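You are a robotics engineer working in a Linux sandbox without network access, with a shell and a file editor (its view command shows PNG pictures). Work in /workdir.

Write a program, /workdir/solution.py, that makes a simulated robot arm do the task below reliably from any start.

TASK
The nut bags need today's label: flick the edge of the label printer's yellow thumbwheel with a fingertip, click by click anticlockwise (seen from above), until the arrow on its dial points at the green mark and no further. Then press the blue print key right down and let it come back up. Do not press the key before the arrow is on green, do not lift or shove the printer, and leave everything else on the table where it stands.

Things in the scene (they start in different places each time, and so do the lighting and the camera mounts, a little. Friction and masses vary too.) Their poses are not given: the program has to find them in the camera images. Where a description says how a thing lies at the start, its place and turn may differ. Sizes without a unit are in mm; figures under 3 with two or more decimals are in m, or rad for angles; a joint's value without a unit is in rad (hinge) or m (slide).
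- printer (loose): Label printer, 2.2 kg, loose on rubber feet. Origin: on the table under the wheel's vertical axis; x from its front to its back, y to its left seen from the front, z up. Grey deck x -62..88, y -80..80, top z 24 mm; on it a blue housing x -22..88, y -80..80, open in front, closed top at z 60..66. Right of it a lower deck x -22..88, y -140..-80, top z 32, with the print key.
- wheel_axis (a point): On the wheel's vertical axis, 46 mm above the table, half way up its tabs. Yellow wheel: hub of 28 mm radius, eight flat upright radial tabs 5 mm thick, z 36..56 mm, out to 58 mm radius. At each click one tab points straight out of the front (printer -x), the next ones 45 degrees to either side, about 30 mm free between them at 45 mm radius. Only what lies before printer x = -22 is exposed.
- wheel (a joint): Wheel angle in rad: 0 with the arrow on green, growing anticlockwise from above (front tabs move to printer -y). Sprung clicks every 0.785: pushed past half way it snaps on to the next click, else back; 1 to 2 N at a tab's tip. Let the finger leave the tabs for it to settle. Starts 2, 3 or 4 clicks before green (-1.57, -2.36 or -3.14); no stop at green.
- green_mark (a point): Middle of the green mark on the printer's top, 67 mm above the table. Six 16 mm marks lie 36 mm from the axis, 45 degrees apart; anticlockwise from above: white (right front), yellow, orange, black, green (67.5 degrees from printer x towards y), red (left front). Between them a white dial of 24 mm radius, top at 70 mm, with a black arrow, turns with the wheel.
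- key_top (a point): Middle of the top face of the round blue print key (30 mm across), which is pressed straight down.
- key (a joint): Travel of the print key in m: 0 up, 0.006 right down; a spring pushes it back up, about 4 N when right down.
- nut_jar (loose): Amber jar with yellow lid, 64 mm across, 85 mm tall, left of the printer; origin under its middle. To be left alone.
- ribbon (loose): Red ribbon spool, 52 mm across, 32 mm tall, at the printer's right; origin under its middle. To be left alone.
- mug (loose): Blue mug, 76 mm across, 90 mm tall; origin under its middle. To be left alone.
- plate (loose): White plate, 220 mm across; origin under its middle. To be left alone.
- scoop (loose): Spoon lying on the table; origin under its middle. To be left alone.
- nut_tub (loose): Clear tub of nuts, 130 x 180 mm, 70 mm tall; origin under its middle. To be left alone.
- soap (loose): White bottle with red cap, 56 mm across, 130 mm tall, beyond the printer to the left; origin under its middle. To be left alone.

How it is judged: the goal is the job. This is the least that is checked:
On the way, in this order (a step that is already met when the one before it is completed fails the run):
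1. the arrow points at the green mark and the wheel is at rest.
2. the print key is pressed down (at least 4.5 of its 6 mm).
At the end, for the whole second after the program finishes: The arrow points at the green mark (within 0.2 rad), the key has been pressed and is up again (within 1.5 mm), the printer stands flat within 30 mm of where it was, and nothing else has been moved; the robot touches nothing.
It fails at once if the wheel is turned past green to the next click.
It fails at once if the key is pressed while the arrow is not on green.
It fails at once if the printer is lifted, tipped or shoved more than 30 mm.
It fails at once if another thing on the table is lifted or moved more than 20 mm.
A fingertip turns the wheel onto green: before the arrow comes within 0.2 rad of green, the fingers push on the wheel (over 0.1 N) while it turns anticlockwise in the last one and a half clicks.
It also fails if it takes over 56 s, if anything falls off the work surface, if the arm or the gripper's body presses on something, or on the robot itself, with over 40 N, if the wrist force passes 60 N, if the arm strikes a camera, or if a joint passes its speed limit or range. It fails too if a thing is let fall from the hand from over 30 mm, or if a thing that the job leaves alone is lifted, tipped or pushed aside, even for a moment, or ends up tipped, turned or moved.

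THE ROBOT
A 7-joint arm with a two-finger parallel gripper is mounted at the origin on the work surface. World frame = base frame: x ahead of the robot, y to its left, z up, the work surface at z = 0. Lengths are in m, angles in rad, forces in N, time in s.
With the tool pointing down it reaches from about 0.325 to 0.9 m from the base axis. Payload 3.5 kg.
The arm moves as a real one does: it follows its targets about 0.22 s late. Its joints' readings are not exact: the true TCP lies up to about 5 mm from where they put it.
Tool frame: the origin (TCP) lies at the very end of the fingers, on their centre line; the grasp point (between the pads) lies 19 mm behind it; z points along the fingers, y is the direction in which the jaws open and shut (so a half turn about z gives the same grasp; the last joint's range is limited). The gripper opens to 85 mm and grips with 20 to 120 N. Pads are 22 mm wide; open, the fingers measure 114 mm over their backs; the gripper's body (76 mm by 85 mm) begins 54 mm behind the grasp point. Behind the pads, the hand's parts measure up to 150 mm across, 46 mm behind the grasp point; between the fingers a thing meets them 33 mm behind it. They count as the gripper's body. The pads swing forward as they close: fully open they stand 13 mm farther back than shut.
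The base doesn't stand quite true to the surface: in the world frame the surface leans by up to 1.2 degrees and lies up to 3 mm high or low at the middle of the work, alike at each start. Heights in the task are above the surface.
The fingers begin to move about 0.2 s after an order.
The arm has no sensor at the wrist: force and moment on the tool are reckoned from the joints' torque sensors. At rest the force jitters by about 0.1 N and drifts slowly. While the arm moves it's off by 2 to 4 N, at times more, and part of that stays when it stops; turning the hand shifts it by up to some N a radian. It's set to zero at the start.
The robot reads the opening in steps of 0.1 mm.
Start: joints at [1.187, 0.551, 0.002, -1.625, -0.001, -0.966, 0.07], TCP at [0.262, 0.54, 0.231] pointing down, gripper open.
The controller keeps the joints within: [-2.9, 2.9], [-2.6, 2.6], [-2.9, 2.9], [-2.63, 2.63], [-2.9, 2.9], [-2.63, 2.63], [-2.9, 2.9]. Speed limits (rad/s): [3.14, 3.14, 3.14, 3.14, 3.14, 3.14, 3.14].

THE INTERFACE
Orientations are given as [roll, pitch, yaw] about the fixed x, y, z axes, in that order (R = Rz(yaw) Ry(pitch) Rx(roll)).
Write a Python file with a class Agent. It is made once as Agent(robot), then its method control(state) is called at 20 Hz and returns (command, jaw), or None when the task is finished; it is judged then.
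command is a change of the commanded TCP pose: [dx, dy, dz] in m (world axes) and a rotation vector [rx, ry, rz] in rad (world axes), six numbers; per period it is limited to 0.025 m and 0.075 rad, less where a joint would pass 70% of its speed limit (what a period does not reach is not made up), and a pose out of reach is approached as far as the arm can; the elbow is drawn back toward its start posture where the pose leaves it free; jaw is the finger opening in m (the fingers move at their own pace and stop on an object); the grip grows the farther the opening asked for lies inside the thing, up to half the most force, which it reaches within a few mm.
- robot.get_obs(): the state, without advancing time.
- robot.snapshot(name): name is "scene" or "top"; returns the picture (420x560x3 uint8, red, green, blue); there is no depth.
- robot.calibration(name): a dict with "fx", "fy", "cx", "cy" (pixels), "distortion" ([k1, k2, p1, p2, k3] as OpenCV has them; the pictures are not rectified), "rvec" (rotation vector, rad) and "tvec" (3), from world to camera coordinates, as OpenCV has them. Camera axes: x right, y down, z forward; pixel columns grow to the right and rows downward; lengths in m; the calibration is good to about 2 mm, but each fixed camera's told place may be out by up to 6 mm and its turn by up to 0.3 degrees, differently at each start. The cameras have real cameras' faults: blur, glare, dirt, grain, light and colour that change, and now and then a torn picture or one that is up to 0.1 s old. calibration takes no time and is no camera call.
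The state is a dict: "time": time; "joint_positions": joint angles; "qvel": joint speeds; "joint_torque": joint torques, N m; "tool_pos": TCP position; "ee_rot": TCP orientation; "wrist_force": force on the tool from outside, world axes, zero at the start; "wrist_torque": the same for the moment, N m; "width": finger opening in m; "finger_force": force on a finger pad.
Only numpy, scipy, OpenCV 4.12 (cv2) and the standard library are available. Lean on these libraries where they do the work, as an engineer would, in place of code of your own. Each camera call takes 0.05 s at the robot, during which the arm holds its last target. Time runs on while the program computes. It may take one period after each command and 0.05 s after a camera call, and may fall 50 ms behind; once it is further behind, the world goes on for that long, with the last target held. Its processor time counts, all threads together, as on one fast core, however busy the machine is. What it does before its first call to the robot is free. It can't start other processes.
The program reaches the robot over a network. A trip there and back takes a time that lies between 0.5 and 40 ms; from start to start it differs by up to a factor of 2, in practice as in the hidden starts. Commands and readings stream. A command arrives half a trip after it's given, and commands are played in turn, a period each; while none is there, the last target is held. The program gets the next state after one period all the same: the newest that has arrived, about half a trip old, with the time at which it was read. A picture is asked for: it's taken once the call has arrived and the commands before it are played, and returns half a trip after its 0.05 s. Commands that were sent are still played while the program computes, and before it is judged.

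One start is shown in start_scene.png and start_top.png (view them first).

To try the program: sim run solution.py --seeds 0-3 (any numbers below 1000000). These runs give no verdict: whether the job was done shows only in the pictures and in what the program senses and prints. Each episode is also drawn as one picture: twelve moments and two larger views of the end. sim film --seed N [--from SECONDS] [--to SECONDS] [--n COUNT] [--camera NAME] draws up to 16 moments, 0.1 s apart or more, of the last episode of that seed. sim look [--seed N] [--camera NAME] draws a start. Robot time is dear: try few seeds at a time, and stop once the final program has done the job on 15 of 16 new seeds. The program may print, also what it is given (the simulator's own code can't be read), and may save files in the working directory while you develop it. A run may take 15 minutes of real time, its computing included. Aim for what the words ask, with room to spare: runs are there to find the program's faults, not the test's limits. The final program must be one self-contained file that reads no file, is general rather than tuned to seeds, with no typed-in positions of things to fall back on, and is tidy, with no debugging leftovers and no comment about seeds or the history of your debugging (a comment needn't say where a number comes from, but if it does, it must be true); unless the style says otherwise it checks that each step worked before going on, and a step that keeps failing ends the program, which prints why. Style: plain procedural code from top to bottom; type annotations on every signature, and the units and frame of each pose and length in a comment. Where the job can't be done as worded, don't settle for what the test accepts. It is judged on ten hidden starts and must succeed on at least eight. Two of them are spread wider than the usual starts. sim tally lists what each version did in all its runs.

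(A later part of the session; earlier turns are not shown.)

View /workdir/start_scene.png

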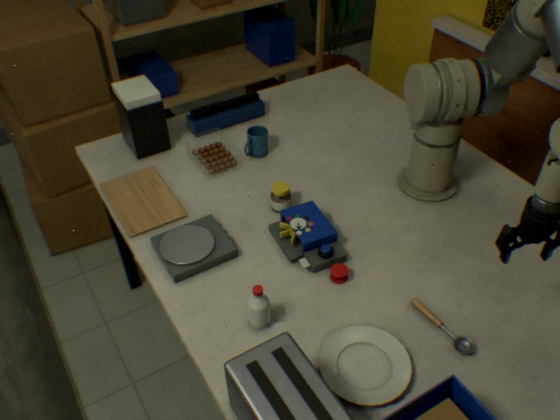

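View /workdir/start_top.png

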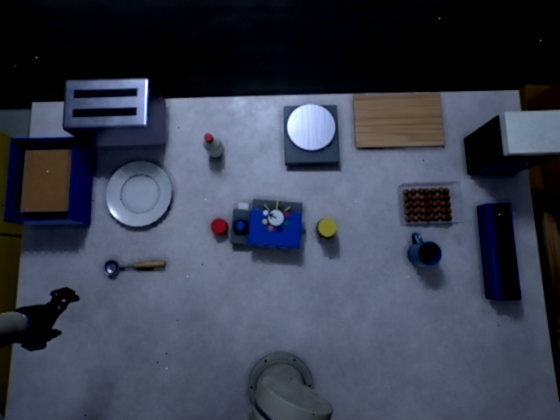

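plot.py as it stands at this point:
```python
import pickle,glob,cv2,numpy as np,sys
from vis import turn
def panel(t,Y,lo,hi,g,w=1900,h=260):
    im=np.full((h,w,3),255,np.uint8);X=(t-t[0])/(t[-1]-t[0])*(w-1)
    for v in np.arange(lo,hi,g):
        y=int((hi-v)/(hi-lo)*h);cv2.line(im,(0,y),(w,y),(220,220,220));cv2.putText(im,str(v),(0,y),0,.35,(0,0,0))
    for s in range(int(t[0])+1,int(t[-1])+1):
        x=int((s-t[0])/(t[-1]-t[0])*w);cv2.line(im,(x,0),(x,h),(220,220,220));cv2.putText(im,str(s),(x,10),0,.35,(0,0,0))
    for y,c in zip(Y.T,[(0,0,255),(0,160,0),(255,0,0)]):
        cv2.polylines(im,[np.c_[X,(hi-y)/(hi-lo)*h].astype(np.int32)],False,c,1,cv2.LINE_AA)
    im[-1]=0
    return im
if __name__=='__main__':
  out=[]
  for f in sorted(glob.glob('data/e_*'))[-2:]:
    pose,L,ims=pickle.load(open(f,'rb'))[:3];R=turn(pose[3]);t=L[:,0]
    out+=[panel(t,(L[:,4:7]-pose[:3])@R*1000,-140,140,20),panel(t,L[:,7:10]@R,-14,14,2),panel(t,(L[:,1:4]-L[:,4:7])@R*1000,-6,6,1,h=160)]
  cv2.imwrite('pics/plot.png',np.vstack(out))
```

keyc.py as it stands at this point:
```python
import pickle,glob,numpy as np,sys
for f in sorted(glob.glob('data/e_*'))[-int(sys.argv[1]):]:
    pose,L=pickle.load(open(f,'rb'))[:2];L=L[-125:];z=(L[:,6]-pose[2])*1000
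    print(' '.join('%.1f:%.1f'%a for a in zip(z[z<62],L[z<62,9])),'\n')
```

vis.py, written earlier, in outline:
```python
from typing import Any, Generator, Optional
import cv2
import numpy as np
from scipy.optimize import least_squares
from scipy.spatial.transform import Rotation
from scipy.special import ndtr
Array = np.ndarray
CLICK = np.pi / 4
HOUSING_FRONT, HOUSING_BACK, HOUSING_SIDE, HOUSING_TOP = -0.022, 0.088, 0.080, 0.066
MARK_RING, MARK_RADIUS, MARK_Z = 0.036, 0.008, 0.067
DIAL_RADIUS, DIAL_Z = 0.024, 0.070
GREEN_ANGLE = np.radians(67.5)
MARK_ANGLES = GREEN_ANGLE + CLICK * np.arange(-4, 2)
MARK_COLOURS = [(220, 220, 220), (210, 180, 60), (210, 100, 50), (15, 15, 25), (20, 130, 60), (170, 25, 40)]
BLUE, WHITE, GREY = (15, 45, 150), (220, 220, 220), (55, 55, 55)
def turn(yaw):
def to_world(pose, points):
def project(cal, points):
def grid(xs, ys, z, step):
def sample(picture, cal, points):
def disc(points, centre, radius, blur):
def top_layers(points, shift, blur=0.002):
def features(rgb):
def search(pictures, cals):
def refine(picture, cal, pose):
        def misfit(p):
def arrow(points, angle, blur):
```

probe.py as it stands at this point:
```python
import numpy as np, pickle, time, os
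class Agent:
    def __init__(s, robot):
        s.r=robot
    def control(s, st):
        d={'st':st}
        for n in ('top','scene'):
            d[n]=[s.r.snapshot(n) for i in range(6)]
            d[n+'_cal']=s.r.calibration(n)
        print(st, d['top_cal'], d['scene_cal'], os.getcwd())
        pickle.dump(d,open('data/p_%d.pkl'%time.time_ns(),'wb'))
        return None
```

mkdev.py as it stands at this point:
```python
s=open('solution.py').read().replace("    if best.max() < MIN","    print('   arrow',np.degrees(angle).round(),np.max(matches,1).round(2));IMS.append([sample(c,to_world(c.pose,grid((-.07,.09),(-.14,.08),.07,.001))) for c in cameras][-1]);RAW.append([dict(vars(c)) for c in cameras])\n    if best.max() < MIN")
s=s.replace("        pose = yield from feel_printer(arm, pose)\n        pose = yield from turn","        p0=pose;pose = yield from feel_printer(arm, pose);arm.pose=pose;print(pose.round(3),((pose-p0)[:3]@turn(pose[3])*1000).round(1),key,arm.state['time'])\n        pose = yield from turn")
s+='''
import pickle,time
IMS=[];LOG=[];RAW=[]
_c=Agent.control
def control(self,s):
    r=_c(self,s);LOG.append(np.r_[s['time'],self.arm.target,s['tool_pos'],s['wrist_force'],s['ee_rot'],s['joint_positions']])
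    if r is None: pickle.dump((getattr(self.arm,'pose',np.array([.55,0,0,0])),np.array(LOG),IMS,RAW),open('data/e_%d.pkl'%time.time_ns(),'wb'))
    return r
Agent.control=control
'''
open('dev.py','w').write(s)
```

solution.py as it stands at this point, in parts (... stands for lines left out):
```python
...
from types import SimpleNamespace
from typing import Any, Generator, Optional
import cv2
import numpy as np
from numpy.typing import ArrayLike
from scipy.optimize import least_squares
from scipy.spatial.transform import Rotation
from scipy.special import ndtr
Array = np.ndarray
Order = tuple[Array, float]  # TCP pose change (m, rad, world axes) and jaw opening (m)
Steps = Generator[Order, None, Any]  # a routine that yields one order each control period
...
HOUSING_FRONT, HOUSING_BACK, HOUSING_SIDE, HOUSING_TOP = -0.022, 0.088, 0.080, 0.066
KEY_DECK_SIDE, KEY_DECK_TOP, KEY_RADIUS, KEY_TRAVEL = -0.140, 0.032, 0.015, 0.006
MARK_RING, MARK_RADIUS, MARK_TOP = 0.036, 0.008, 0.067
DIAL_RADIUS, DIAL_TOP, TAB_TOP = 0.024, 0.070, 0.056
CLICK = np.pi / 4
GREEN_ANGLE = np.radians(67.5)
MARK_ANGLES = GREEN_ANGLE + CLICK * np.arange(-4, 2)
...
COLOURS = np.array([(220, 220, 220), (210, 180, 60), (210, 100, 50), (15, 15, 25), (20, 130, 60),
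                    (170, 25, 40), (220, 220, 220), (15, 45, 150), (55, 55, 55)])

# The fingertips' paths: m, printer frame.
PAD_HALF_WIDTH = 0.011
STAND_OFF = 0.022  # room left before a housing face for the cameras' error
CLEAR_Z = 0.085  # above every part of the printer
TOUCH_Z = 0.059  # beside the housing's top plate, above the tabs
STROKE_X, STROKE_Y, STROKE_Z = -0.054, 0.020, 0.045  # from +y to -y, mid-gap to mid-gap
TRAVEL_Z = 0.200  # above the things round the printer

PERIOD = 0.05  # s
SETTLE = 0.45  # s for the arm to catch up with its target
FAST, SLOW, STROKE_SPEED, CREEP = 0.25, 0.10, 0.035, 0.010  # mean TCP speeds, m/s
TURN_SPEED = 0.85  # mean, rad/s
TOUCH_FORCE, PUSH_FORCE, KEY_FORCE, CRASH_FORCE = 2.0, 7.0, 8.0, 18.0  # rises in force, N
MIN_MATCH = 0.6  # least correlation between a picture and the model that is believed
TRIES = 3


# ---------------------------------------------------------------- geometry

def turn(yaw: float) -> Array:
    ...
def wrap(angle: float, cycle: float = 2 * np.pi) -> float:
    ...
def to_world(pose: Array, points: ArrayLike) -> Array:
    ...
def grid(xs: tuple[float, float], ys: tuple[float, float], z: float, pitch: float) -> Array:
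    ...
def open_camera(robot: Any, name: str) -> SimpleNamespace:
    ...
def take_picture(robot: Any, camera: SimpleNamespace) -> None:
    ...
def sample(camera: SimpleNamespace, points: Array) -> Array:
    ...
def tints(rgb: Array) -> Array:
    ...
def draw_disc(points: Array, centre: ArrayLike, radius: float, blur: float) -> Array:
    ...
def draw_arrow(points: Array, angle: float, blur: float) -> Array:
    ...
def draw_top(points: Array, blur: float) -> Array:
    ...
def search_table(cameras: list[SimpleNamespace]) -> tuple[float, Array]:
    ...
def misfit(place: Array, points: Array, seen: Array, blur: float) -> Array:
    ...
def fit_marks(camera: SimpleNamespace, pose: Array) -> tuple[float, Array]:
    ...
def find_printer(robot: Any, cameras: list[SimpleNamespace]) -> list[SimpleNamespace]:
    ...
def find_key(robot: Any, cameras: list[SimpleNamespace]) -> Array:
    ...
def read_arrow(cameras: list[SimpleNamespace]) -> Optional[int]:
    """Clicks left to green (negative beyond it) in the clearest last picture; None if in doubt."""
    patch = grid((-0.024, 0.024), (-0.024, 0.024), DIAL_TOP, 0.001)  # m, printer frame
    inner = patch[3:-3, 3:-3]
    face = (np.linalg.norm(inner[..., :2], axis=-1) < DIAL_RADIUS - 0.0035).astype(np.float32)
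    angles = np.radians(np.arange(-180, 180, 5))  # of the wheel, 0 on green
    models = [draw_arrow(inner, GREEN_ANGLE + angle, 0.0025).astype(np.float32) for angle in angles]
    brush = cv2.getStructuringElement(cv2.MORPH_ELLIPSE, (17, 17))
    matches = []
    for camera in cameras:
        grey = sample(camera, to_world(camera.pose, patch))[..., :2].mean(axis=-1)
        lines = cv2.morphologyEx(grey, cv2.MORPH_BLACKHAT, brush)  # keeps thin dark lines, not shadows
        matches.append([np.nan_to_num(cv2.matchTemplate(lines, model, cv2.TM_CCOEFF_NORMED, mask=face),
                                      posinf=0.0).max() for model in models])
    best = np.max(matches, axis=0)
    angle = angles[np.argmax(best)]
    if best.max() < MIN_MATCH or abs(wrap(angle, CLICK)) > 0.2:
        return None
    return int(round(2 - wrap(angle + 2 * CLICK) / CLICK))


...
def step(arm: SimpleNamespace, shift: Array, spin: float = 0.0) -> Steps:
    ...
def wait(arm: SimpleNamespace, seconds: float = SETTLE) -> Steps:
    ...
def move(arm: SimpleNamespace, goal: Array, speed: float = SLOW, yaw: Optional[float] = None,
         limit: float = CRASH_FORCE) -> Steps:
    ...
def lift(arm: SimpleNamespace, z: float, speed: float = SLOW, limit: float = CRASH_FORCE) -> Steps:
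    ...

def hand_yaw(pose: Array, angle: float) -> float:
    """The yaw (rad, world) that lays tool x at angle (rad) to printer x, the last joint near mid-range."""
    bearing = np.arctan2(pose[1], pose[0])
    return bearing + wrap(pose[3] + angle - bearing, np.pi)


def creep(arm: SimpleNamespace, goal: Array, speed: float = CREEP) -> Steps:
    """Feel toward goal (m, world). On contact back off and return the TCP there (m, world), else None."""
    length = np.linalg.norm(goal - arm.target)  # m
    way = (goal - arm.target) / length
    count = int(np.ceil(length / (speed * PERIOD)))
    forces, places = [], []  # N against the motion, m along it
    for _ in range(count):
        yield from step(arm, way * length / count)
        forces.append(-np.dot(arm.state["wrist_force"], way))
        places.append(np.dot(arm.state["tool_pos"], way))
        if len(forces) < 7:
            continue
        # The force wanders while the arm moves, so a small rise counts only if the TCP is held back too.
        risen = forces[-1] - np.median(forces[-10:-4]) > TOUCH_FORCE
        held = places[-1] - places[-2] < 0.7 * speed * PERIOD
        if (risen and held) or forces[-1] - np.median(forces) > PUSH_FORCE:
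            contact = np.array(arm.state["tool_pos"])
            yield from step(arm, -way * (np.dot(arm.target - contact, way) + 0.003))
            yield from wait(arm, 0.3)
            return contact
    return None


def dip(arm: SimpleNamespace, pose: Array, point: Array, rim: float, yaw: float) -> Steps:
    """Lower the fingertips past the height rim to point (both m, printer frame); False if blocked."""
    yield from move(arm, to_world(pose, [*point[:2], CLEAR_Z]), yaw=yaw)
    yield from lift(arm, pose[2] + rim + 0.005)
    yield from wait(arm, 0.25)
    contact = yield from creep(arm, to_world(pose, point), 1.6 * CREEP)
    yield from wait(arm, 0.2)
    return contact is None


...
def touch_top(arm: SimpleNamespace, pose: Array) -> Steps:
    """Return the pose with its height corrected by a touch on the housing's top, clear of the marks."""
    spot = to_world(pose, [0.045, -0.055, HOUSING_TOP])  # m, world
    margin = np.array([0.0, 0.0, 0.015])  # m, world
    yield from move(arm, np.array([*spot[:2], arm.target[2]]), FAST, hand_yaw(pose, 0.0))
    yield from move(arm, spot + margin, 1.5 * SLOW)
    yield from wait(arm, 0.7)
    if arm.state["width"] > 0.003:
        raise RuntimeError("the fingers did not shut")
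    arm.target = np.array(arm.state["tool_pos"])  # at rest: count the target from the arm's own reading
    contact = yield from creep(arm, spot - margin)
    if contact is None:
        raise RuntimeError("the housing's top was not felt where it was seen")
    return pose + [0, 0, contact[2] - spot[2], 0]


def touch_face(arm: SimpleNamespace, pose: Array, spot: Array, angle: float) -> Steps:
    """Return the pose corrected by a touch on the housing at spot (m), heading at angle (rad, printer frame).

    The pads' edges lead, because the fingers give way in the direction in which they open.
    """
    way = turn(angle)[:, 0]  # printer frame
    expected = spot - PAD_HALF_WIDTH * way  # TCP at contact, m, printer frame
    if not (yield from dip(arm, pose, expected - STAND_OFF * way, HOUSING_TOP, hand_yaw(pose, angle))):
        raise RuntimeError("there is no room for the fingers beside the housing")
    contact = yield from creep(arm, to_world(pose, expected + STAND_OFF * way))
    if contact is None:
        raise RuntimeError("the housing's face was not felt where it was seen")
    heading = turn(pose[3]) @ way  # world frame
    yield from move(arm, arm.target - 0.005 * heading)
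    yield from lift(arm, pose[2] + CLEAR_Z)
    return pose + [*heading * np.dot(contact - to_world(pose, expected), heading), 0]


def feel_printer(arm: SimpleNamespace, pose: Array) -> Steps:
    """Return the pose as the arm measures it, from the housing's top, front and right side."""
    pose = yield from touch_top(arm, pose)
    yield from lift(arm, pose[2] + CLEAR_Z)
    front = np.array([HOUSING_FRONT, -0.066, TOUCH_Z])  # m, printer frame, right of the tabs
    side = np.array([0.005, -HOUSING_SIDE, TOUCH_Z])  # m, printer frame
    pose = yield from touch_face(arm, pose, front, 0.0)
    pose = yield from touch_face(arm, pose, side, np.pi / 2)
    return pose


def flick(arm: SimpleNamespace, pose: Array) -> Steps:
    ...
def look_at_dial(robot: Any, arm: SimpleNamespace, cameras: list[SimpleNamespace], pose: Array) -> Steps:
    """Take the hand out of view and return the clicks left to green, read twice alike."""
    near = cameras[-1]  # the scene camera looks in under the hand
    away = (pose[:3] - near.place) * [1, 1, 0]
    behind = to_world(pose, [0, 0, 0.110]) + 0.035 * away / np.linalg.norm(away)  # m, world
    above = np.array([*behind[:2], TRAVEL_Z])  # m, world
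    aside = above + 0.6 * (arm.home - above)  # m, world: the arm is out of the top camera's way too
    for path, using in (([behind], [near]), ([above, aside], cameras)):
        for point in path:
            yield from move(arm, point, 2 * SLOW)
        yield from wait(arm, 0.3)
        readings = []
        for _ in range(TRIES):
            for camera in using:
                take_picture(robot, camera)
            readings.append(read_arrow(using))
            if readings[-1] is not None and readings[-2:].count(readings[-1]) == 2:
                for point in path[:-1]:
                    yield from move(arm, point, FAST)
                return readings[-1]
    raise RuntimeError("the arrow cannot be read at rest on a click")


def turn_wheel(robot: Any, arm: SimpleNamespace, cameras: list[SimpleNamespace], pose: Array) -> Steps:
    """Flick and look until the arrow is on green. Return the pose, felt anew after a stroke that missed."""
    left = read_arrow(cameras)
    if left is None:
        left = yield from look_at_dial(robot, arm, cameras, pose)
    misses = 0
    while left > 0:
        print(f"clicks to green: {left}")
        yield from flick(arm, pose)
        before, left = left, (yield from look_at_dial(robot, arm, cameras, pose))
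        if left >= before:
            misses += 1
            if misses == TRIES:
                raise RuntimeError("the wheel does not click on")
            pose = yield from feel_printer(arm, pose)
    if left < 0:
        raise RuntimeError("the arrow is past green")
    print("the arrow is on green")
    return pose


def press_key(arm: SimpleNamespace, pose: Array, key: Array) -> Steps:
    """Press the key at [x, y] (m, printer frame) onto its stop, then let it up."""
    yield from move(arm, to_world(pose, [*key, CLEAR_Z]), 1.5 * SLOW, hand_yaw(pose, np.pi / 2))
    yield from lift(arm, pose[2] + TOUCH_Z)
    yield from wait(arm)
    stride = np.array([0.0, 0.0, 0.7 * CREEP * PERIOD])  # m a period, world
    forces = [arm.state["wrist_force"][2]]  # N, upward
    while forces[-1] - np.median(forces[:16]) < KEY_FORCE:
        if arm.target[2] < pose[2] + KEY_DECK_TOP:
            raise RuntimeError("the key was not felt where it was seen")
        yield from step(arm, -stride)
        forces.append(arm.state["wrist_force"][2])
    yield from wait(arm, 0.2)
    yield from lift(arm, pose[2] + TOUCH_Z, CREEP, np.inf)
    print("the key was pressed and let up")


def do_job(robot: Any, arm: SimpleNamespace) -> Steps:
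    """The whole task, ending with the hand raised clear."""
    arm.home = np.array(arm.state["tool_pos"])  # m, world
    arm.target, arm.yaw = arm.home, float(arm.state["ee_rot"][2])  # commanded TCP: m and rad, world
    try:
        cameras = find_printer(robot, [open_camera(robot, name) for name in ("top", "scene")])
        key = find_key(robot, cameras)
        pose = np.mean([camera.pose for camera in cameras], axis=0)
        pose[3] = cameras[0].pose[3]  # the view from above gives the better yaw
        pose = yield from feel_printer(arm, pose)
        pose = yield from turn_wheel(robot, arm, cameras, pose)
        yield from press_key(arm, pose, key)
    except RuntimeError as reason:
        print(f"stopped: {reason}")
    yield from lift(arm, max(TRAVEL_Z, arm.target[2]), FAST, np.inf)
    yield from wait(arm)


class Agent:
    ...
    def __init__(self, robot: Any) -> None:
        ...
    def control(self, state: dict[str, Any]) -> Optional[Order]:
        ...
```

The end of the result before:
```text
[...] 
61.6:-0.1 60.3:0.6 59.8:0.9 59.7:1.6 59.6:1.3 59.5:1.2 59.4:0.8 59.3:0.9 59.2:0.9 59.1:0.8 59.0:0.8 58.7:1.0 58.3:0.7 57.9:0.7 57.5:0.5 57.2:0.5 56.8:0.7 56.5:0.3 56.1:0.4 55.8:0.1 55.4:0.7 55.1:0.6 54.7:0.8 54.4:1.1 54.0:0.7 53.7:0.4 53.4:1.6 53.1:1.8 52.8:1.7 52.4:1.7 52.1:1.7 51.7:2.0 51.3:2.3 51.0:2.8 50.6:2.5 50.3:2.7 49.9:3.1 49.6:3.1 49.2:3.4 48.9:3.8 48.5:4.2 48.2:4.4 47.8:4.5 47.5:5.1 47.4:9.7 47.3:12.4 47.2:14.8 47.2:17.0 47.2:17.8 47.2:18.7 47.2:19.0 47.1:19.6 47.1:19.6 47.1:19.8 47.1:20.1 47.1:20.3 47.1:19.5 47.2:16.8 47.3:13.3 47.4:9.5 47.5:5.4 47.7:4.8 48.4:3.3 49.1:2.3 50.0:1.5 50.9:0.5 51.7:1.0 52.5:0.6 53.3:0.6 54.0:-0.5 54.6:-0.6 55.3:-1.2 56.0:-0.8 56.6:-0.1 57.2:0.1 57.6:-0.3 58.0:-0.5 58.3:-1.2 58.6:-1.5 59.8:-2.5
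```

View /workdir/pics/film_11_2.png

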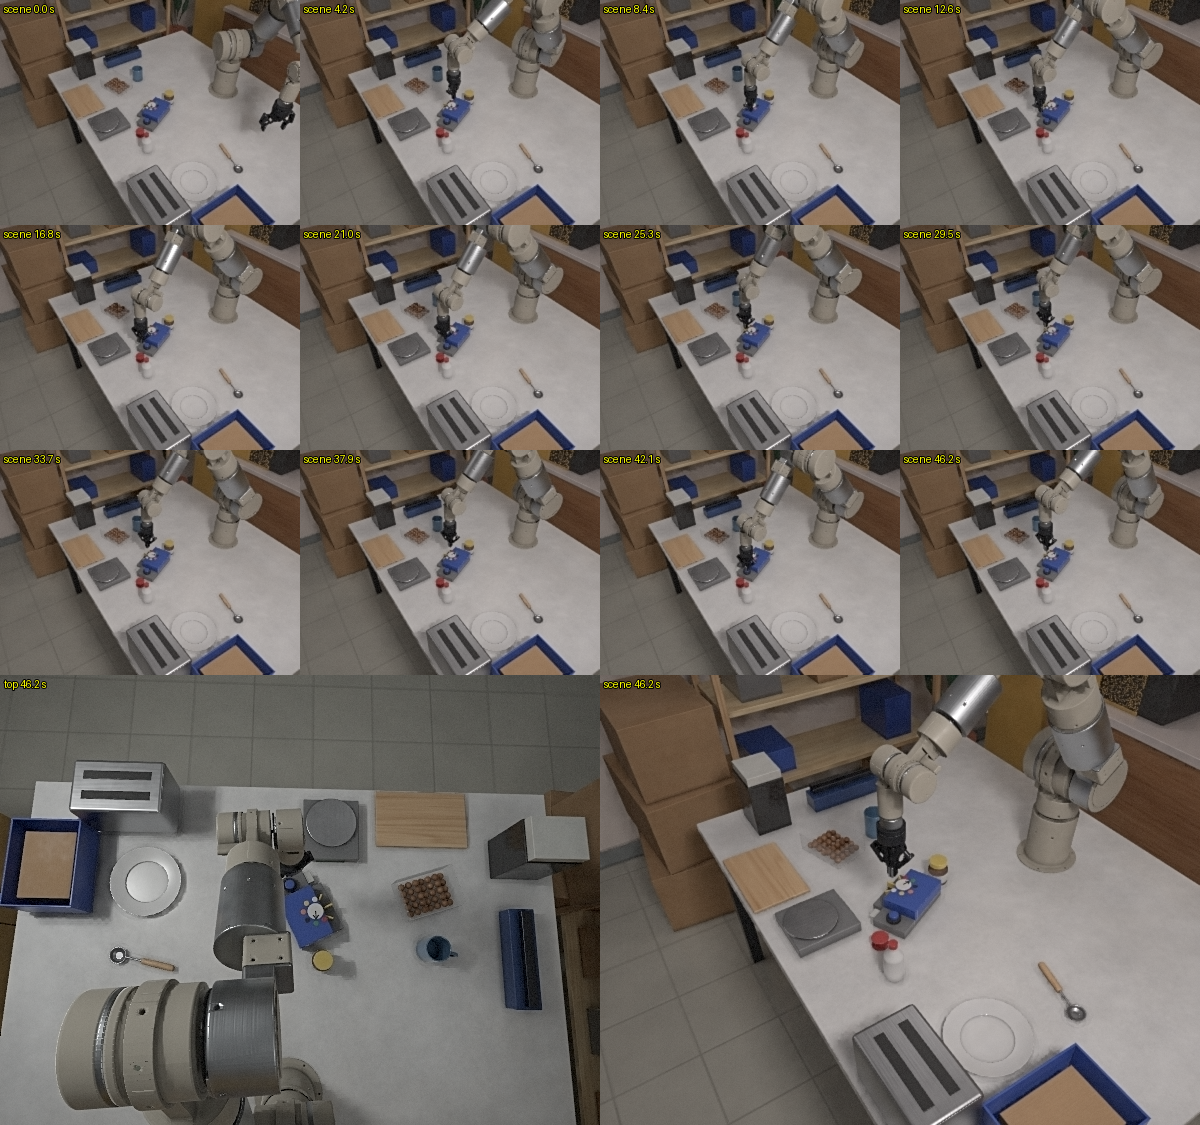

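```bash
cd /workdir; python3 - <<'E'
s=open('solution.py').read()
def rep(a,b):
    global s
    assert s.count(a)==1,a
    s=s.replace(a,b)
a=s.index('def press_key');b=s.index('def do_job')
s=s[:a]+'''def spring_force(trace: list[tuple[float, float]], stop: float) -> float:
    """How much harder (N) the fingers are pushed up just over the key's stop than above its travel.

    trace holds (TCP height, upward force) pairs; the heights and stop are in m, world.
    """
    heights, forces = np.array(sorted(trace)).T
    band = stop + np.linspace(0.001, 0.003, 5)  # m, world
    return float(np.mean(np.interp(band, heights, forces) - np.interp(band + KEY_TRAVEL, heights, forces)))


def press_key(arm: SimpleNamespace, pose: Array, key: Array) -> Steps:
    """Press the key at [x, y] (m, printer frame) onto its stop and let it up, feeling for its spring."""
    yield from move(arm, to_world(pose, [*key, CLEAR_Z]), yaw=hand_yaw(pose, np.pi / 2))
    start = pose[2] + KEY_START_Z  # m, world
    stride = np.array([0.0, 0.0, KEY_SPEED * PERIOD])  # m a period, world
    for _ in range(TRIES):
        yield from lift(arm, start)
        yield from wait(arm, 0.3)
        down, up = [], []
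        while len(down) < 2 or down[-1][1] - np.median([force for _, force in down[:20]]) < KEY_FORCE:
            if arm.target[2] < pose[2] + KEY_DECK_TOP:
                raise RuntimeError("the key was not felt where it was seen")
            yield from step(arm, -stride)
            down.append((arm.state["tool_pos"][2], arm.state["wrist_force"][2]))
        stop = down[-1][0]  # m, world
        # The target runs ahead of the arm: take most of its lead back, and hold the key down lightly.
        yield from step(arm, np.array([0.0, 0.0, stop - 0.0005 - arm.target[2]]))
        yield from wait(arm, 0.2)
        while arm.target[2] < start:
            yield from step(arm, 2 * stride)
            up.append((arm.state["tool_pos"][2], arm.state["wrist_force"][2]))
        if up and (spring_force(down, stop) + spring_force(up, stop)) / 2 > SPRING_FORCE:
            print("the key was pressed to its stop and let up")
            return
    raise RuntimeError("the key does not give way under the fingers")


'''+s[b:]
rep('''TRAVEL_Z = 0.200''','''KEY_START_Z = 0.062  # a little above the key
TRAVEL_Z = 0.200''')
rep('''FAST, SLOW, STROKE_SPEED, CREEP = 0.25, 0.10, 0.035, 0.010  # mean TCP speeds, m/s
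''','''FAST, SLOW, STROKE_SPEED = 0.28, 0.16, 0.042  # mean TCP speeds, m/s
DIP_SPEED, TOUCH_SPEED, KEY_SPEED = 0.018, 0.010, 0.007  # TCP speeds while feeling, m/s
''')
rep('''TOUCH_FORCE, PUSH_FORCE, KEY_FORCE, CRASH_FORCE = 2.0, 7.0, 8.0, 18.0  # rises in force, N
MIN_MATCH = 0.6  # least correlation between a picture and the model that is believed''','''TOUCH_FORCE, PUSH_FORCE, CRASH_FORCE = 2.0, 7.0, 18.0  # rises in force, N
SPRING_FORCE, KEY_FORCE = 1.2, 8.0  # rises in force that show the key's spring and its stop, N
MIN_MATCH, MIN_ARROW_MATCH = 0.6, 0.78  # least correlations of picture and model that are believed''')
rep("speed: float = CREEP","speed: float = TOUCH_SPEED");rep("1.6 * CREEP","DIP_SPEED")
rep("best.max() < MIN_MATCH","best.max() < MIN_ARROW_MATCH")
rep("spot + margin, 1.5 * SLOW)","spot + margin)");rep("point, 2 * SLOW)","point, FAST)")
rep('''    yield from move(arm, arm.target - 0.005 * heading)
    yield from lift(arm, pose[2] + CLEAR_Z)
''','''    yield from move(arm, arm.target - 0.008 * heading + [0.0, 0.0, CLEAR_Z - TOUCH_Z])
''')
rep("np.array([0.005, -HOUSING_SIDE, TOUCH_Z])  # m, printer frame","np.array([0.0, -HOUSING_SIDE, TOUCH_Z])  # m, printer frame, in front of the key")
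rep("above + 0.6 *","above + 0.4 *")
rep('''    left = read_arrow(cameras)
    if left is None:''','''    left = read_arrow(cameras)
    if left is None or left <= 0:''')
open('solution.py','w').write(s)
E
sed -i "s/^s+='''$/s=s.replace('        if up and','        print(\"   key\",round((stop-pose[2])*1000,1),round(spring_force(down,stop),1),round(spring_force(up,stop),1))\\\\n        if up and')\ns+='''/" mkdev.py
python3 mkdev.py; sim run dev.py --seeds 3-6; python3 plot.py; python3 keyc.py 2
```

```text
seed 3: ran (48.0 s, 0.81 s of it while the program computed)
  peaks (forces smoothed over 0.04 s; joint_speed as a share of its limit): {'wrist_N': 14.25, 'joint_speed': 0.34}
  printed:
    [ 0.562  0.046 -0.     6.03 ] [-0.2 -1.  -0.1] [ 0.033 -0.11 ] 19.775
       arrow -180.0 [0.89 0.93]
    clicks to green: 4
       arrow -140.0 [0.92]
       arrow -140.0 [0.92]
    clicks to green: 3
       arrow -90.0 [0.91]
       arrow -90.0 [0.91]
    clicks to green: 2
       arrow -50.0 [0.93]
       arrow -50.0 [0.93]
    clicks to green: 1
       arrow 0.0 [0.94]
       arrow 0.0 [0.94]
    the arrow is on green
       key 48.2 3.2 4.8
    the key was pressed to its stop and let up
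seed 4: stopped at 56.00 s: out of time (56.0 s, 0.58 s of it while the program computed)
  peaks (forces smoothed over 0.04 s; joint_speed as a share of its limit): {'wrist_N': 23.41, 'joint_speed': 0.38}
  printed:
    [5.460e-01 1.020e-01 1.000e-03 2.324e+00] [ -4.2 -18.4   1.1] [ 0.033 -0.109] 17.4167
       arrow -140.0 [0.9  0.92]
    clicks to green: 3
       arrow -140.0 [0.91]
       arrow -140.0 [0.92]
    clicks to green: 3
       arrow -90.0 [0.93]
       arrow -90.0 [0.93]
    clicks to green: 2
       arrow -45.0 [0.92]
       arrow -45.0 [0.93]
    clicks to green: 1
seed 5: ran (48.83 s, 0.93 s of it while the program computed)
  peaks (forces smoothed over 0.04 s; joint_speed as a share of its limit): {'wrist_N': 15.59, 'joint_speed': 0.31}
  printed:
    [ 5.04e-01 -6.00e-03  1.00e-03  1.66e+00] [ 0.4 -2.5  0.5] [ 0.034 -0.11 ] 20.3917
       arrow -180.0 [0.9  0.94]
    clicks to green: 4
       arrow -135.0 [0.93]
       arrow -135.0 [0.94]
    clicks to green: 3
       arrow -90.0 [0.95]
       arrow -95.0 [0.95]
    clicks to green: 2
       arrow -50.0 [0.94]
       arrow -45.0 [0.94]
    clicks to green: 1
       arrow -5.0 [0.93]
       arrow 0.0 [0.93]
    the arrow is on green
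       key 47.2 3.2 4.0
    the key was pressed to its stop and let up
seed 6: ran (37.79 s, 0.91 s of it while the program computed)
  peaks (forces smoothed over 0.04 s; joint_speed as a share of its limit): {'wrist_N': 18.08, 'joint_speed': 0.33}
  printed:
    [5.110e-01 8.700e-02 1.000e-03 5.517e+00] [0.2 0.4 1. ] [ 0.032 -0.111] 20.0333
       arrow -85.0 [0.91 0.94]
    clicks to green: 2
       arrow -45.0 [0.88]
       arrow -45.0 [0.88]
    clicks to green: 1
       arrow 0.0 [0.9]
       arrow 0.0 [0.91]
    the arrow is on green
       key 48.4 5.3 4.8
    the key was pressed to its stop and let up
seed 3 drawn, picture: /workdir/pics/film_15_3.png
seed 4 drawn, picture: /workdir/pics/film_15_4.png
seed 5 drawn, picture: /workdir/pics/film_15_5.png
seed 6 drawn, picture: /workdir/pics/film_15_6.png
4 run
61.8:-2.1 61.4:-1.7 61.0:-1.6 60.6:-1.8 60.2:-1.2 59.8:-1.2 59.5:-1.3 59.1:-1.1 58.7:-1.7 58.4:-1.9 58.0:-1.7 57.7:-2.0 57.4:-1.8 57.0:-1.5 56.7:-1.1 56.4:-0.4 56.0:0.2 55.7:0.1 55.3:-0.2 55.0:-0.5 54.6:-0.2 54.3:1.0 54.0:1.2 53.7:1.1 53.3:0.9 53.0:1.2 52.6:1.1 52.3:1.1 51.9:1.3 51.6:1.9 51.2:2.2 50.8:2.3 50.5:2.8 50.1:2.6 49.8:2.7 49.4:2.9 49.1:3.1 48.7:3.7 48.4:3.9 48.2:8.3 48.1:9.7 48.0:13.7 48.0:13.7 48.0:13.6 48.0:13.5 48.0:13.4 48.1:13.3 48.1:13.2 48.1:12.8 48.1:9.4 48.3:4.5 48.5:2.7 49.0:2.0 49.7:0.4 50.5:-0.1 51.4:-1.1 52.2:-1.9 53.0:-2.5 53.7:-2.6 54.4:-3.7 55.0:-4.2 55.7:-4.0 56.4:-4.8 57.2:-5.1 58.0:-4.8 58.8:-4.5 59.5:-4.4 60.2:-4.2 61.1:-4.0 

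61.8:0.7 61.5:0.5 61.1:0.8 60.6:0.8 60.2:0.5 59.8:0.9 59.5:0.8 59.1:0.7 58.8:1.0 58.4:0.8 58.0:1.0 57.7:0.9 57.4:0.7 57.0:0.8 56.7:1.0 56.3:1.4 55.9:1.3 55.6:0.9 55.2:1.1 54.9:0.9 54.5:0.8 54.2:0.7 53.8:1.0 53.5:1.1 53.2:2.8 52.9:3.0 52.6:2.9 52.2:3.3 51.9:3.5 51.5:3.9 51.1:4.5 50.8:3.9 50.4:3.7 50.1:3.8 49.7:4.2 49.4:4.2 49.0:4.0 48.7:4.2 48.3:4.7 48.0:4.8 47.6:5.4 47.3:8.3 47.2:10.3 47.2:13.6 47.1:15.0 47.1:15.9 47.1:15.9 47.1:16.4 47.1:16.6 47.1:16.9 47.1:16.5 47.1:14.0 47.2:10.5 47.3:5.7 47.6:5.0 48.1:4.4 48.9:4.0 49.7:3.1 50.5:1.7 51.3:1.6 52.1:0.7 52.8:1.1 53.5:-0.1 54.1:-0.1 54.8:-0.1 55.6:-0.9 56.4:-1.2 57.2:-1.6 57.9:-2.0 58.7:-1.8 59.4:-2.1 60.1:-1.8 61.0:-3.1
```

```bash
cd /workdir; sed "s/    if r is None: pickle/    if s['time']>23: r=None\n    if r is None: pickle/" dev.py > dev2.py; sim run dev2.py --seeds 4; python3 plot.py; python3 - <<'E'
import pickle,glob,numpy as np
from vis import turn
np.set_printoptions(linewidth=200,precision=3,suppress=True,threshold=9999)
pose,L=pickle.load(open(sorted(glob.glob('data/e_*'))[-1],'rb'))[:2];R=turn(pose[3])
m=(L[:,0]>15.4)&(L[:,0]<17.2)
print(np.c_[L[m,0],(L[m,1:4]-pose[:3])@R*1000,(L[m,4:7]-pose[:3])@R*1000,L[m,7:10]@R])
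for f in sorted(glob.glob('data/e_*')):
    L=pickle.load(open(f,'rb'))[1];print(*np.unique(np.diff(L[:,0]).round(3),return_counts=True))
E
```

```text
seed 4: ran (24.37 s, 0.58 s of it while the program computed)
  peaks (forces smoothed over 0.04 s; joint_speed as a share of its limit): {'wrist_N': 23.41, 'joint_speed': 0.38}
  printed:
    [5.460e-01 1.020e-01 1.000e-03 2.324e+00] [ -4.2 -18.4   1.1] [ 0.033 -0.109] 17.4167
       arrow -140.0 [0.9  0.92]
    clicks to green: 3
       arrow -140.0 [0.91]
       arrow -140.0 [0.92]
seed 4 drawn, picture: /workdir/pics/film_16_4.png
1 run
[[ 15.417  -0.    -94.648  64.143   0.054 -94.577  68.605  -0.33   -1.512   2.669]
 [ 15.467  -0.    -94.648  63.286   0.086 -94.532  67.724   0.042  -1.847   2.335]
 [ 15.517  -0.    -94.648  62.429   0.113 -94.511  66.843  -0.734  -1.563   1.77 ]
 [ 15.567  -0.    -94.648  61.571   0.121 -94.498  65.97   -0.982  -1.68    2.062]
 [ 15.617  -0.    -94.648  60.714   0.112 -94.49   65.123  -0.325  -1.979   2.436]
 [ 15.667  -0.    -94.648  59.857   0.111 -94.494  64.281  -0.599  -2.065   2.432]
 [ 15.717  -0.    -94.648  59.      0.107 -94.499  63.444  -0.169  -1.679   2.82 ]
 [ 15.767  -0.    -94.648  59.      0.114 -94.514  62.6     0.277  -2.012   2.865]
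 [ 15.817  -0.    -94.648  59.      0.102 -94.518  61.76    0.559  -1.362   3.243]
 [ 15.867  -0.    -94.648  59.      0.112 -94.521  60.906   0.151  -1.158   3.334]
 [ 15.917  -0.    -94.648  59.      0.136 -94.475  60.111   0.025  -1.991   2.932]
 [ 15.967  -0.    -94.153  59.      0.188 -94.393  59.479   0.754  -1.799   2.211]
 [ 16.017  -0.    -93.659  59.      0.168 -94.389  59.129   0.372  -1.741   2.167]
 [ 16.067  -0.    -93.165  59.      0.139 -94.447  58.968   0.534  -1.789   2.346]
 [ 16.117  -0.    -92.67   59.      0.098 -94.485  58.907   0.505  -1.951   2.116]
 [ 16.167  -0.    -92.176  59.      0.085 -94.367  58.874   0.829  -1.43    2.267]
 [ 16.217   0.    -91.681  59.      0.093 -94.078  58.859   1.084  -1.537   1.443]
 [ 16.267   0.    -91.187  59.      0.065 -93.662  58.848   0.77   -0.912   0.722]
 [ 16.317   0.    -90.693  59.      0.046 -93.218  58.839   0.393  -0.786   0.772]
 [ 16.367   0.    -90.198  59.      0.018 -92.801  58.841   0.302  -0.8     0.9  ]
 [ 16.417   0.    -89.704  59.     -0.025 -92.43   58.873   0.682  -0.893   1.318]
 [ 16.467   0.    -89.209  59.     -0.06  -92.059  58.902   0.577  -1.712   1.692]
 [ 16.517   0.    -88.715  59.     -0.128 -91.698  58.944   0.771  -2.06    1.116]
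 [ 16.567   0.    -88.221  59.     -0.193 -91.338  58.987   1.083  -2.87    0.858]
 [ 16.617   0.    -94.     59.     -0.239 -91.     59.033   0.777  -3.174   0.626]
 [ 16.667   0.    -94.     59.     -0.237 -90.444  59.004   0.841  -3.278   1.078]
 [ 16.717   0.    -94.     59.     -0.154 -89.789  58.94    0.456  -3.171   0.746]
 [ 16.767   0.    -94.     59.     -0.125 -89.445  58.866   0.495  -2.675   0.595]
 [ 16.817   0.    -94.     59.     -0.102 -90.374  58.729   0.171  -1.722   0.538]
 [ 16.867   0.    -94.     59.      0.125 -91.839  58.563   0.391  -0.755  -0.009]
 [ 16.917   0.    -94.     59.      0.3   -92.932  58.478   0.433  -0.072   0.166]
 [ 16.967   0.    -94.241  59.784   0.333 -93.38   58.414   0.691   0.461   0.416]
 [ 17.017   0.    -94.936  62.041   0.27  -93.437  58.382   0.708   0.493   0.211]
 [ 17.067   0.    -96.     65.5     0.175 -93.489  58.454   1.077   0.29    0.403]
 [ 17.117   0.    -97.305  69.743   0.139 -93.523  58.574   1.354   0.532   0.402]
 [ 17.167   0.    -98.695  74.257   0.209 -93.565  58.939   1.215   0.838   0.295]]
[0.05] [478]
[0.05] [498]
[0.05  0.242 0.508 0.558 1.058] [738   1   1   1   1]
[0.05  0.133 0.45  1.017] [848   1   3   1]
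[0.05  0.142 0.475 0.575 1.183] [682   1   1   1   1]
[0.05  0.125 0.492 0.558 0.6   0.625 0.925] [867   1   1   1   1   1   1]
[0.05  0.142 0.467 0.525 0.625 1.092] [884   1   2   1   1   1]
[0.05  0.142 0.483 0.967] [429   1   1   1]
```

```bash
cd /workdir; python3 - <<'E'
s=open('solution.py').read()
a=s.index('def creep');b=s.index('def dip')
s=s[:a]+'''def advance(arm: SimpleNamespace, way: Array, length: float, speed: float) -> Steps:
    """Go length (m) along the unit vector way (world) at speed (m/s); stop and return True if resisted."""
    count = int(np.ceil(length / (speed * PERIOD)))
    forces, places = [], []  # N against the motion, m along it
    for _ in range(count):
        yield from step(arm, way * length / count)
        forces.append(-np.dot(arm.state["wrist_force"], way))
        places.append(np.dot(arm.state["tool_pos"], way))
        if len(forces) < 7:
            continue
        # The force wanders while the arm moves, so a small rise counts only if the TCP is held back too.
        risen = forces[-1] - np.median(forces[-10:-4]) > TOUCH_FORCE
        held = places[-1] - places[-2] < 0.4 * speed * PERIOD
        if (risen and held) or forces[-1] - np.median(forces) > PUSH_FORCE:
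            return True
    return False


def creep(arm: SimpleNamespace, goal: Array, speed: float = TOUCH_SPEED) -> Steps:
    """Feel toward goal (m, world). On contact back off and return the TCP there (m, world), else None."""
    way = (goal - arm.target) / np.linalg.norm(goal - arm.target)
    for _ in range(TRIES):
        if not (yield from advance(arm, way, np.linalg.norm(goal - arm.target), speed)):
            return None
        contact = np.array(arm.state["tool_pos"])  # m, world
        yield from step(arm, -way * (np.dot(arm.target - contact, way) + 0.003))
        # The arm lags its target, so it coasts on for a moment unless something really is in its way.
        coasted = 0.0  # m
        for _ in range(6):
            yield from wait(arm, PERIOD)
            coasted = max(coasted, np.dot(arm.state["tool_pos"] - contact, way))
        if coasted < 1.5 * speed * PERIOD:
            return contact
    raise RuntimeError("the fingers keep meeting something that gives way")


'''+s[b:]
open('solution.py','w').write(s)
E
python3 mkdev.py; sed -i 's/^        if coasted < /        print("   coast",round(coasted*1000,2))\n&/' dev.py; sim run dev.py --seeds 4 | grep -v 'clicks'; sim run dev.py --seeds 7-9 | grep -v clicks; python3 plot.py
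```

View /workdir/pics/plot.png

```text
seed 4: ran (42.29 s, 0.78 s of it while the program computed)
  peaks (forces smoothed over 0.04 s; joint_speed as a share of its limit): {'wrist_N': 19.51, 'joint_speed': 0.31}
  printed:
       coast 0.06
       coast 0.1
       coast 0.05
    [5.370e-01 9.300e-02 1.000e-03 2.324e+00] [-4.2 -5.2  1. ] [ 0.033 -0.109] 18.8667
       arrow -140.0 [0.9  0.92]
       arrow -90.0 [0.93]
       arrow -90.0 [0.93]
       arrow -45.0 [0.92]
       arrow -45.0 [0.92]
       arrow 0.0 [0.94]
       arrow 5.0 [0.94]
    the arrow is on green
       key 47.4 4.0 4.2
    the key was pressed to its stop and let up
seed 4 drawn, picture: /workdir/pics/film_17_4.png
1 run
seed 7: ran (37.6 s, 0.78 s of it while the program computed)
  peaks (forces smoothed over 0.04 s; joint_speed as a share of its limit): {'wrist_N': 14.6, 'joint_speed': 0.33}
  printed:
       coast 0.06
       coast 0.06
       coast 0.06
    [ 0.619  0.055 -0.     2.102] [-5.8 -3.6 -0.2] [ 0.033 -0.11 ] 19.275
       arrow -90.0 [0.91 0.94]
       arrow -45.0 [0.93]
       arrow -45.0 [0.93]
       arrow 0.0 [0.92]
       arrow 0.0 [0.92]
    the arrow is on green
       key 47.2 2.5 5.3
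    the key was pressed to its stop and let up
seed 8: ran (37.37 s, 1.09 s of it while the program computed)
  peaks (forces smoothed over 0.04 s; joint_speed as a share of its limit): {'wrist_N': 16.69, 'joint_speed': 0.31}
  printed:
       coast 0.05
       coast 0.07
       coast 0.07
    [5.490e-01 1.370e-01 1.000e-03 2.606e+00] [-0.4 -2.9  1.2] [ 0.033 -0.11 ] 19.5917
       arrow -90.0 [0.92]
       arrow -45.0 [0.92]
       arrow -45.0 [0.91]
       arrow 5.0 [0.92]
       arrow 0.0 [0.92]
    the arrow is on green
       key 47.6 3.2 5.2
    the key was pressed to its stop and let up
seed 9: ran (38.69 s, 0.53 s of it while the program computed)
  peaks (forces smoothed over 0.04 s; joint_speed as a share of its limit): {'wrist_N': 17.43, 'joint_speed': 0.32}
  printed:
       coast 0.05
       coast 0.08
       coast 0.07
    [ 0.583 -0.134  0.     2.706] [-3.1  8.7  0.2] [ 0.032 -0.11 ] 20.45
       arrow -90.0 [0.89 0.92]
       arrow -45.0 [0.93]
       arrow -45.0 [0.93]
       arrow 0.0 [0.9]
       arrow 0.0 [0.91]
    the arrow is on green
       key 47.5 1.8 4.3
    the key was pressed to its stop and let up
seed 7 drawn, picture: /workdir/pics/film_20_7.png
seed 8 drawn, picture: /workdir/pics/film_20_8.png
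seed 9 drawn, picture: /workdir/pics/film_20_9.png
3 run
```

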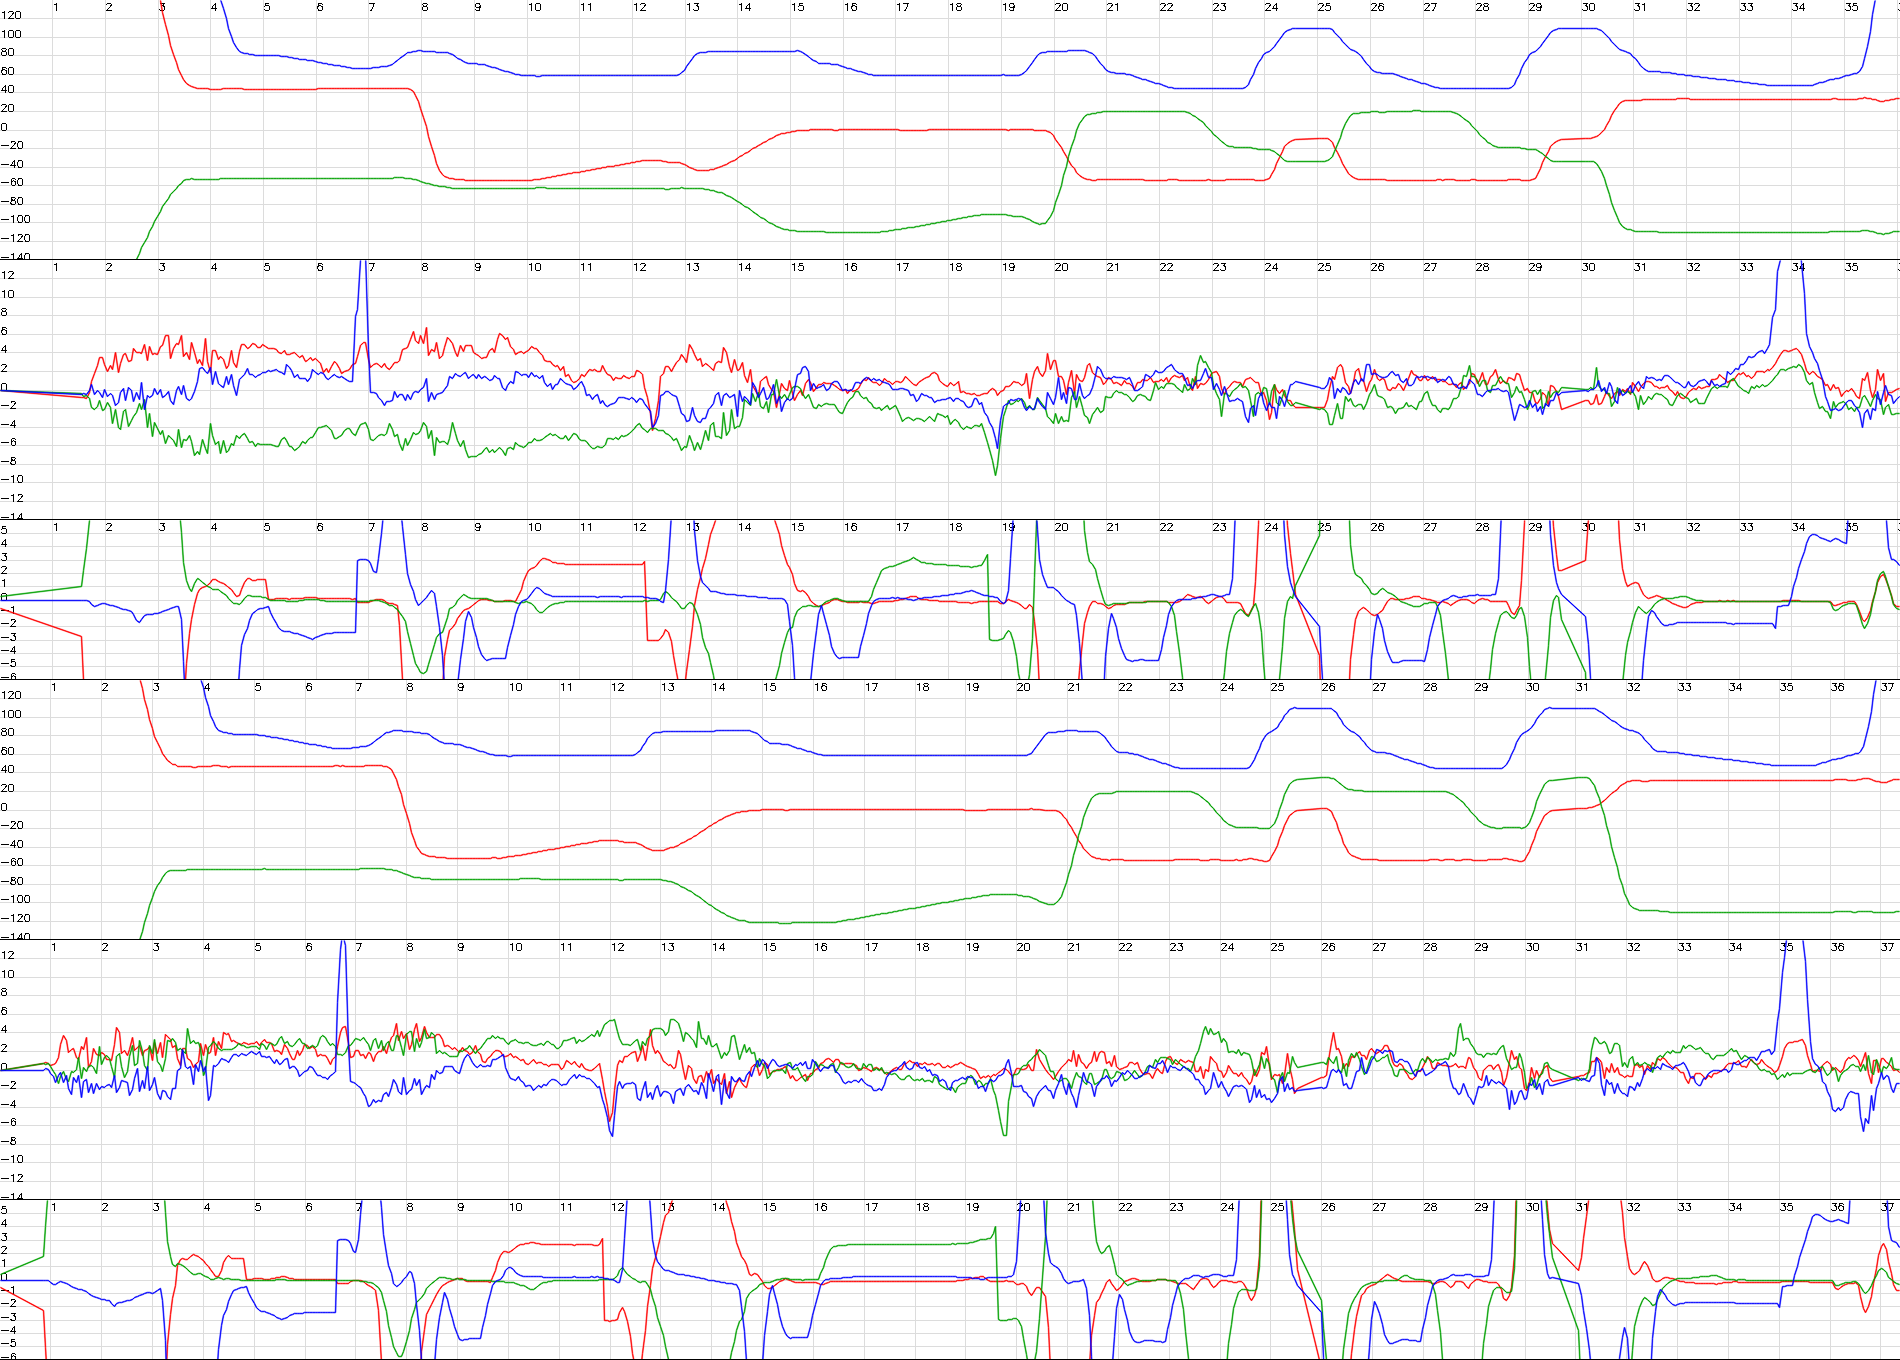

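```bash
cd /workdir; sim run probe.py --seeds 8 >/dev/null; cat > o3.py <<'E'
import pickle,glob
from solution import *
class R:
    def __init__(s,d): s.d=d;s.i=0
    def calibration(s,n): return s.d[n+'_cal']
    def snapshot(s,n): s.i+=1;return s.d[n][s.i%len(s.d[n])]
for f in sorted(glob.glob('data/p_*')):
    r=R(pickle.load(open(f,'rb')));cs=[open_camera(r,n) for n in('top','scene')]
    for c in cs: take_picture(r,c)
    m,p=search_table(cs);print(round(m,2),p.round(3),[(e.round(2),q.round(3)) for e,q in (fit_marks(c,p) for c in cs)])
cv2.imwrite('pics/a.png',np.hstack([sample(c,to_world(p,grid((-.1,.12),(-.16,.12),.067,.0005))) for c in cs]).clip(0,255).astype(np.uint8)[::-1,:,::-1])
E
python3 o3.py
```

View /workdir/pics/a.png

```text
0.85 [0.562 0.046 0.    6.109] [(np.float64(0.94), array([0.561, 0.044, 0.   , 6.031])), (np.float64(0.94), array([0.564, 0.049, 0.   , 6.046]))]
0.79 [ 0.534 -0.058  0.     2.094] [(np.float64(0.95), array([ 0.538, -0.069,  0.   ,  2.041])), (np.float64(0.91), array([ 0.534, -0.055,  0.   ,  2.046]))]
0.83 [ 0.594 -0.006  0.     2.618] [(np.float64(0.88), array([ 6.020e-01, -1.000e-03,  0.000e+00,  2.545e+00])), (np.float64(0.9), array([ 5.880e-01, -2.000e-03,  0.000e+00,  2.556e+00]))]
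0.8 [0.562 0.026 0.    6.109] [(np.float64(0.92), array([0.556, 0.028, 0.   , 6.166])), (np.float64(0.9), array([0.567, 0.027, 0.   , 6.203]))]
0.86 [0.526 0.09  0.    2.269] [(np.float64(0.93), array([0.53 , 0.093, 0.   , 2.324])), (np.float64(0.9), array([0.53 , 0.092, 0.   , 2.334]))]
0.84 [ 0.502 -0.01   0.     1.745] [(np.float64(0.93), array([ 0.501, -0.004,  0.   ,  1.66 ])), (np.float64(0.88), array([ 0.503, -0.01 ,  0.   ,  1.681]))]
0.71 [0.546 0.134 0.    2.618] [(np.float64(0.94), array([0.547, 0.134, 0.   , 2.607])), (np.float64(0.58), array([0.55 , 0.135, 0.   , 2.589]))]
```

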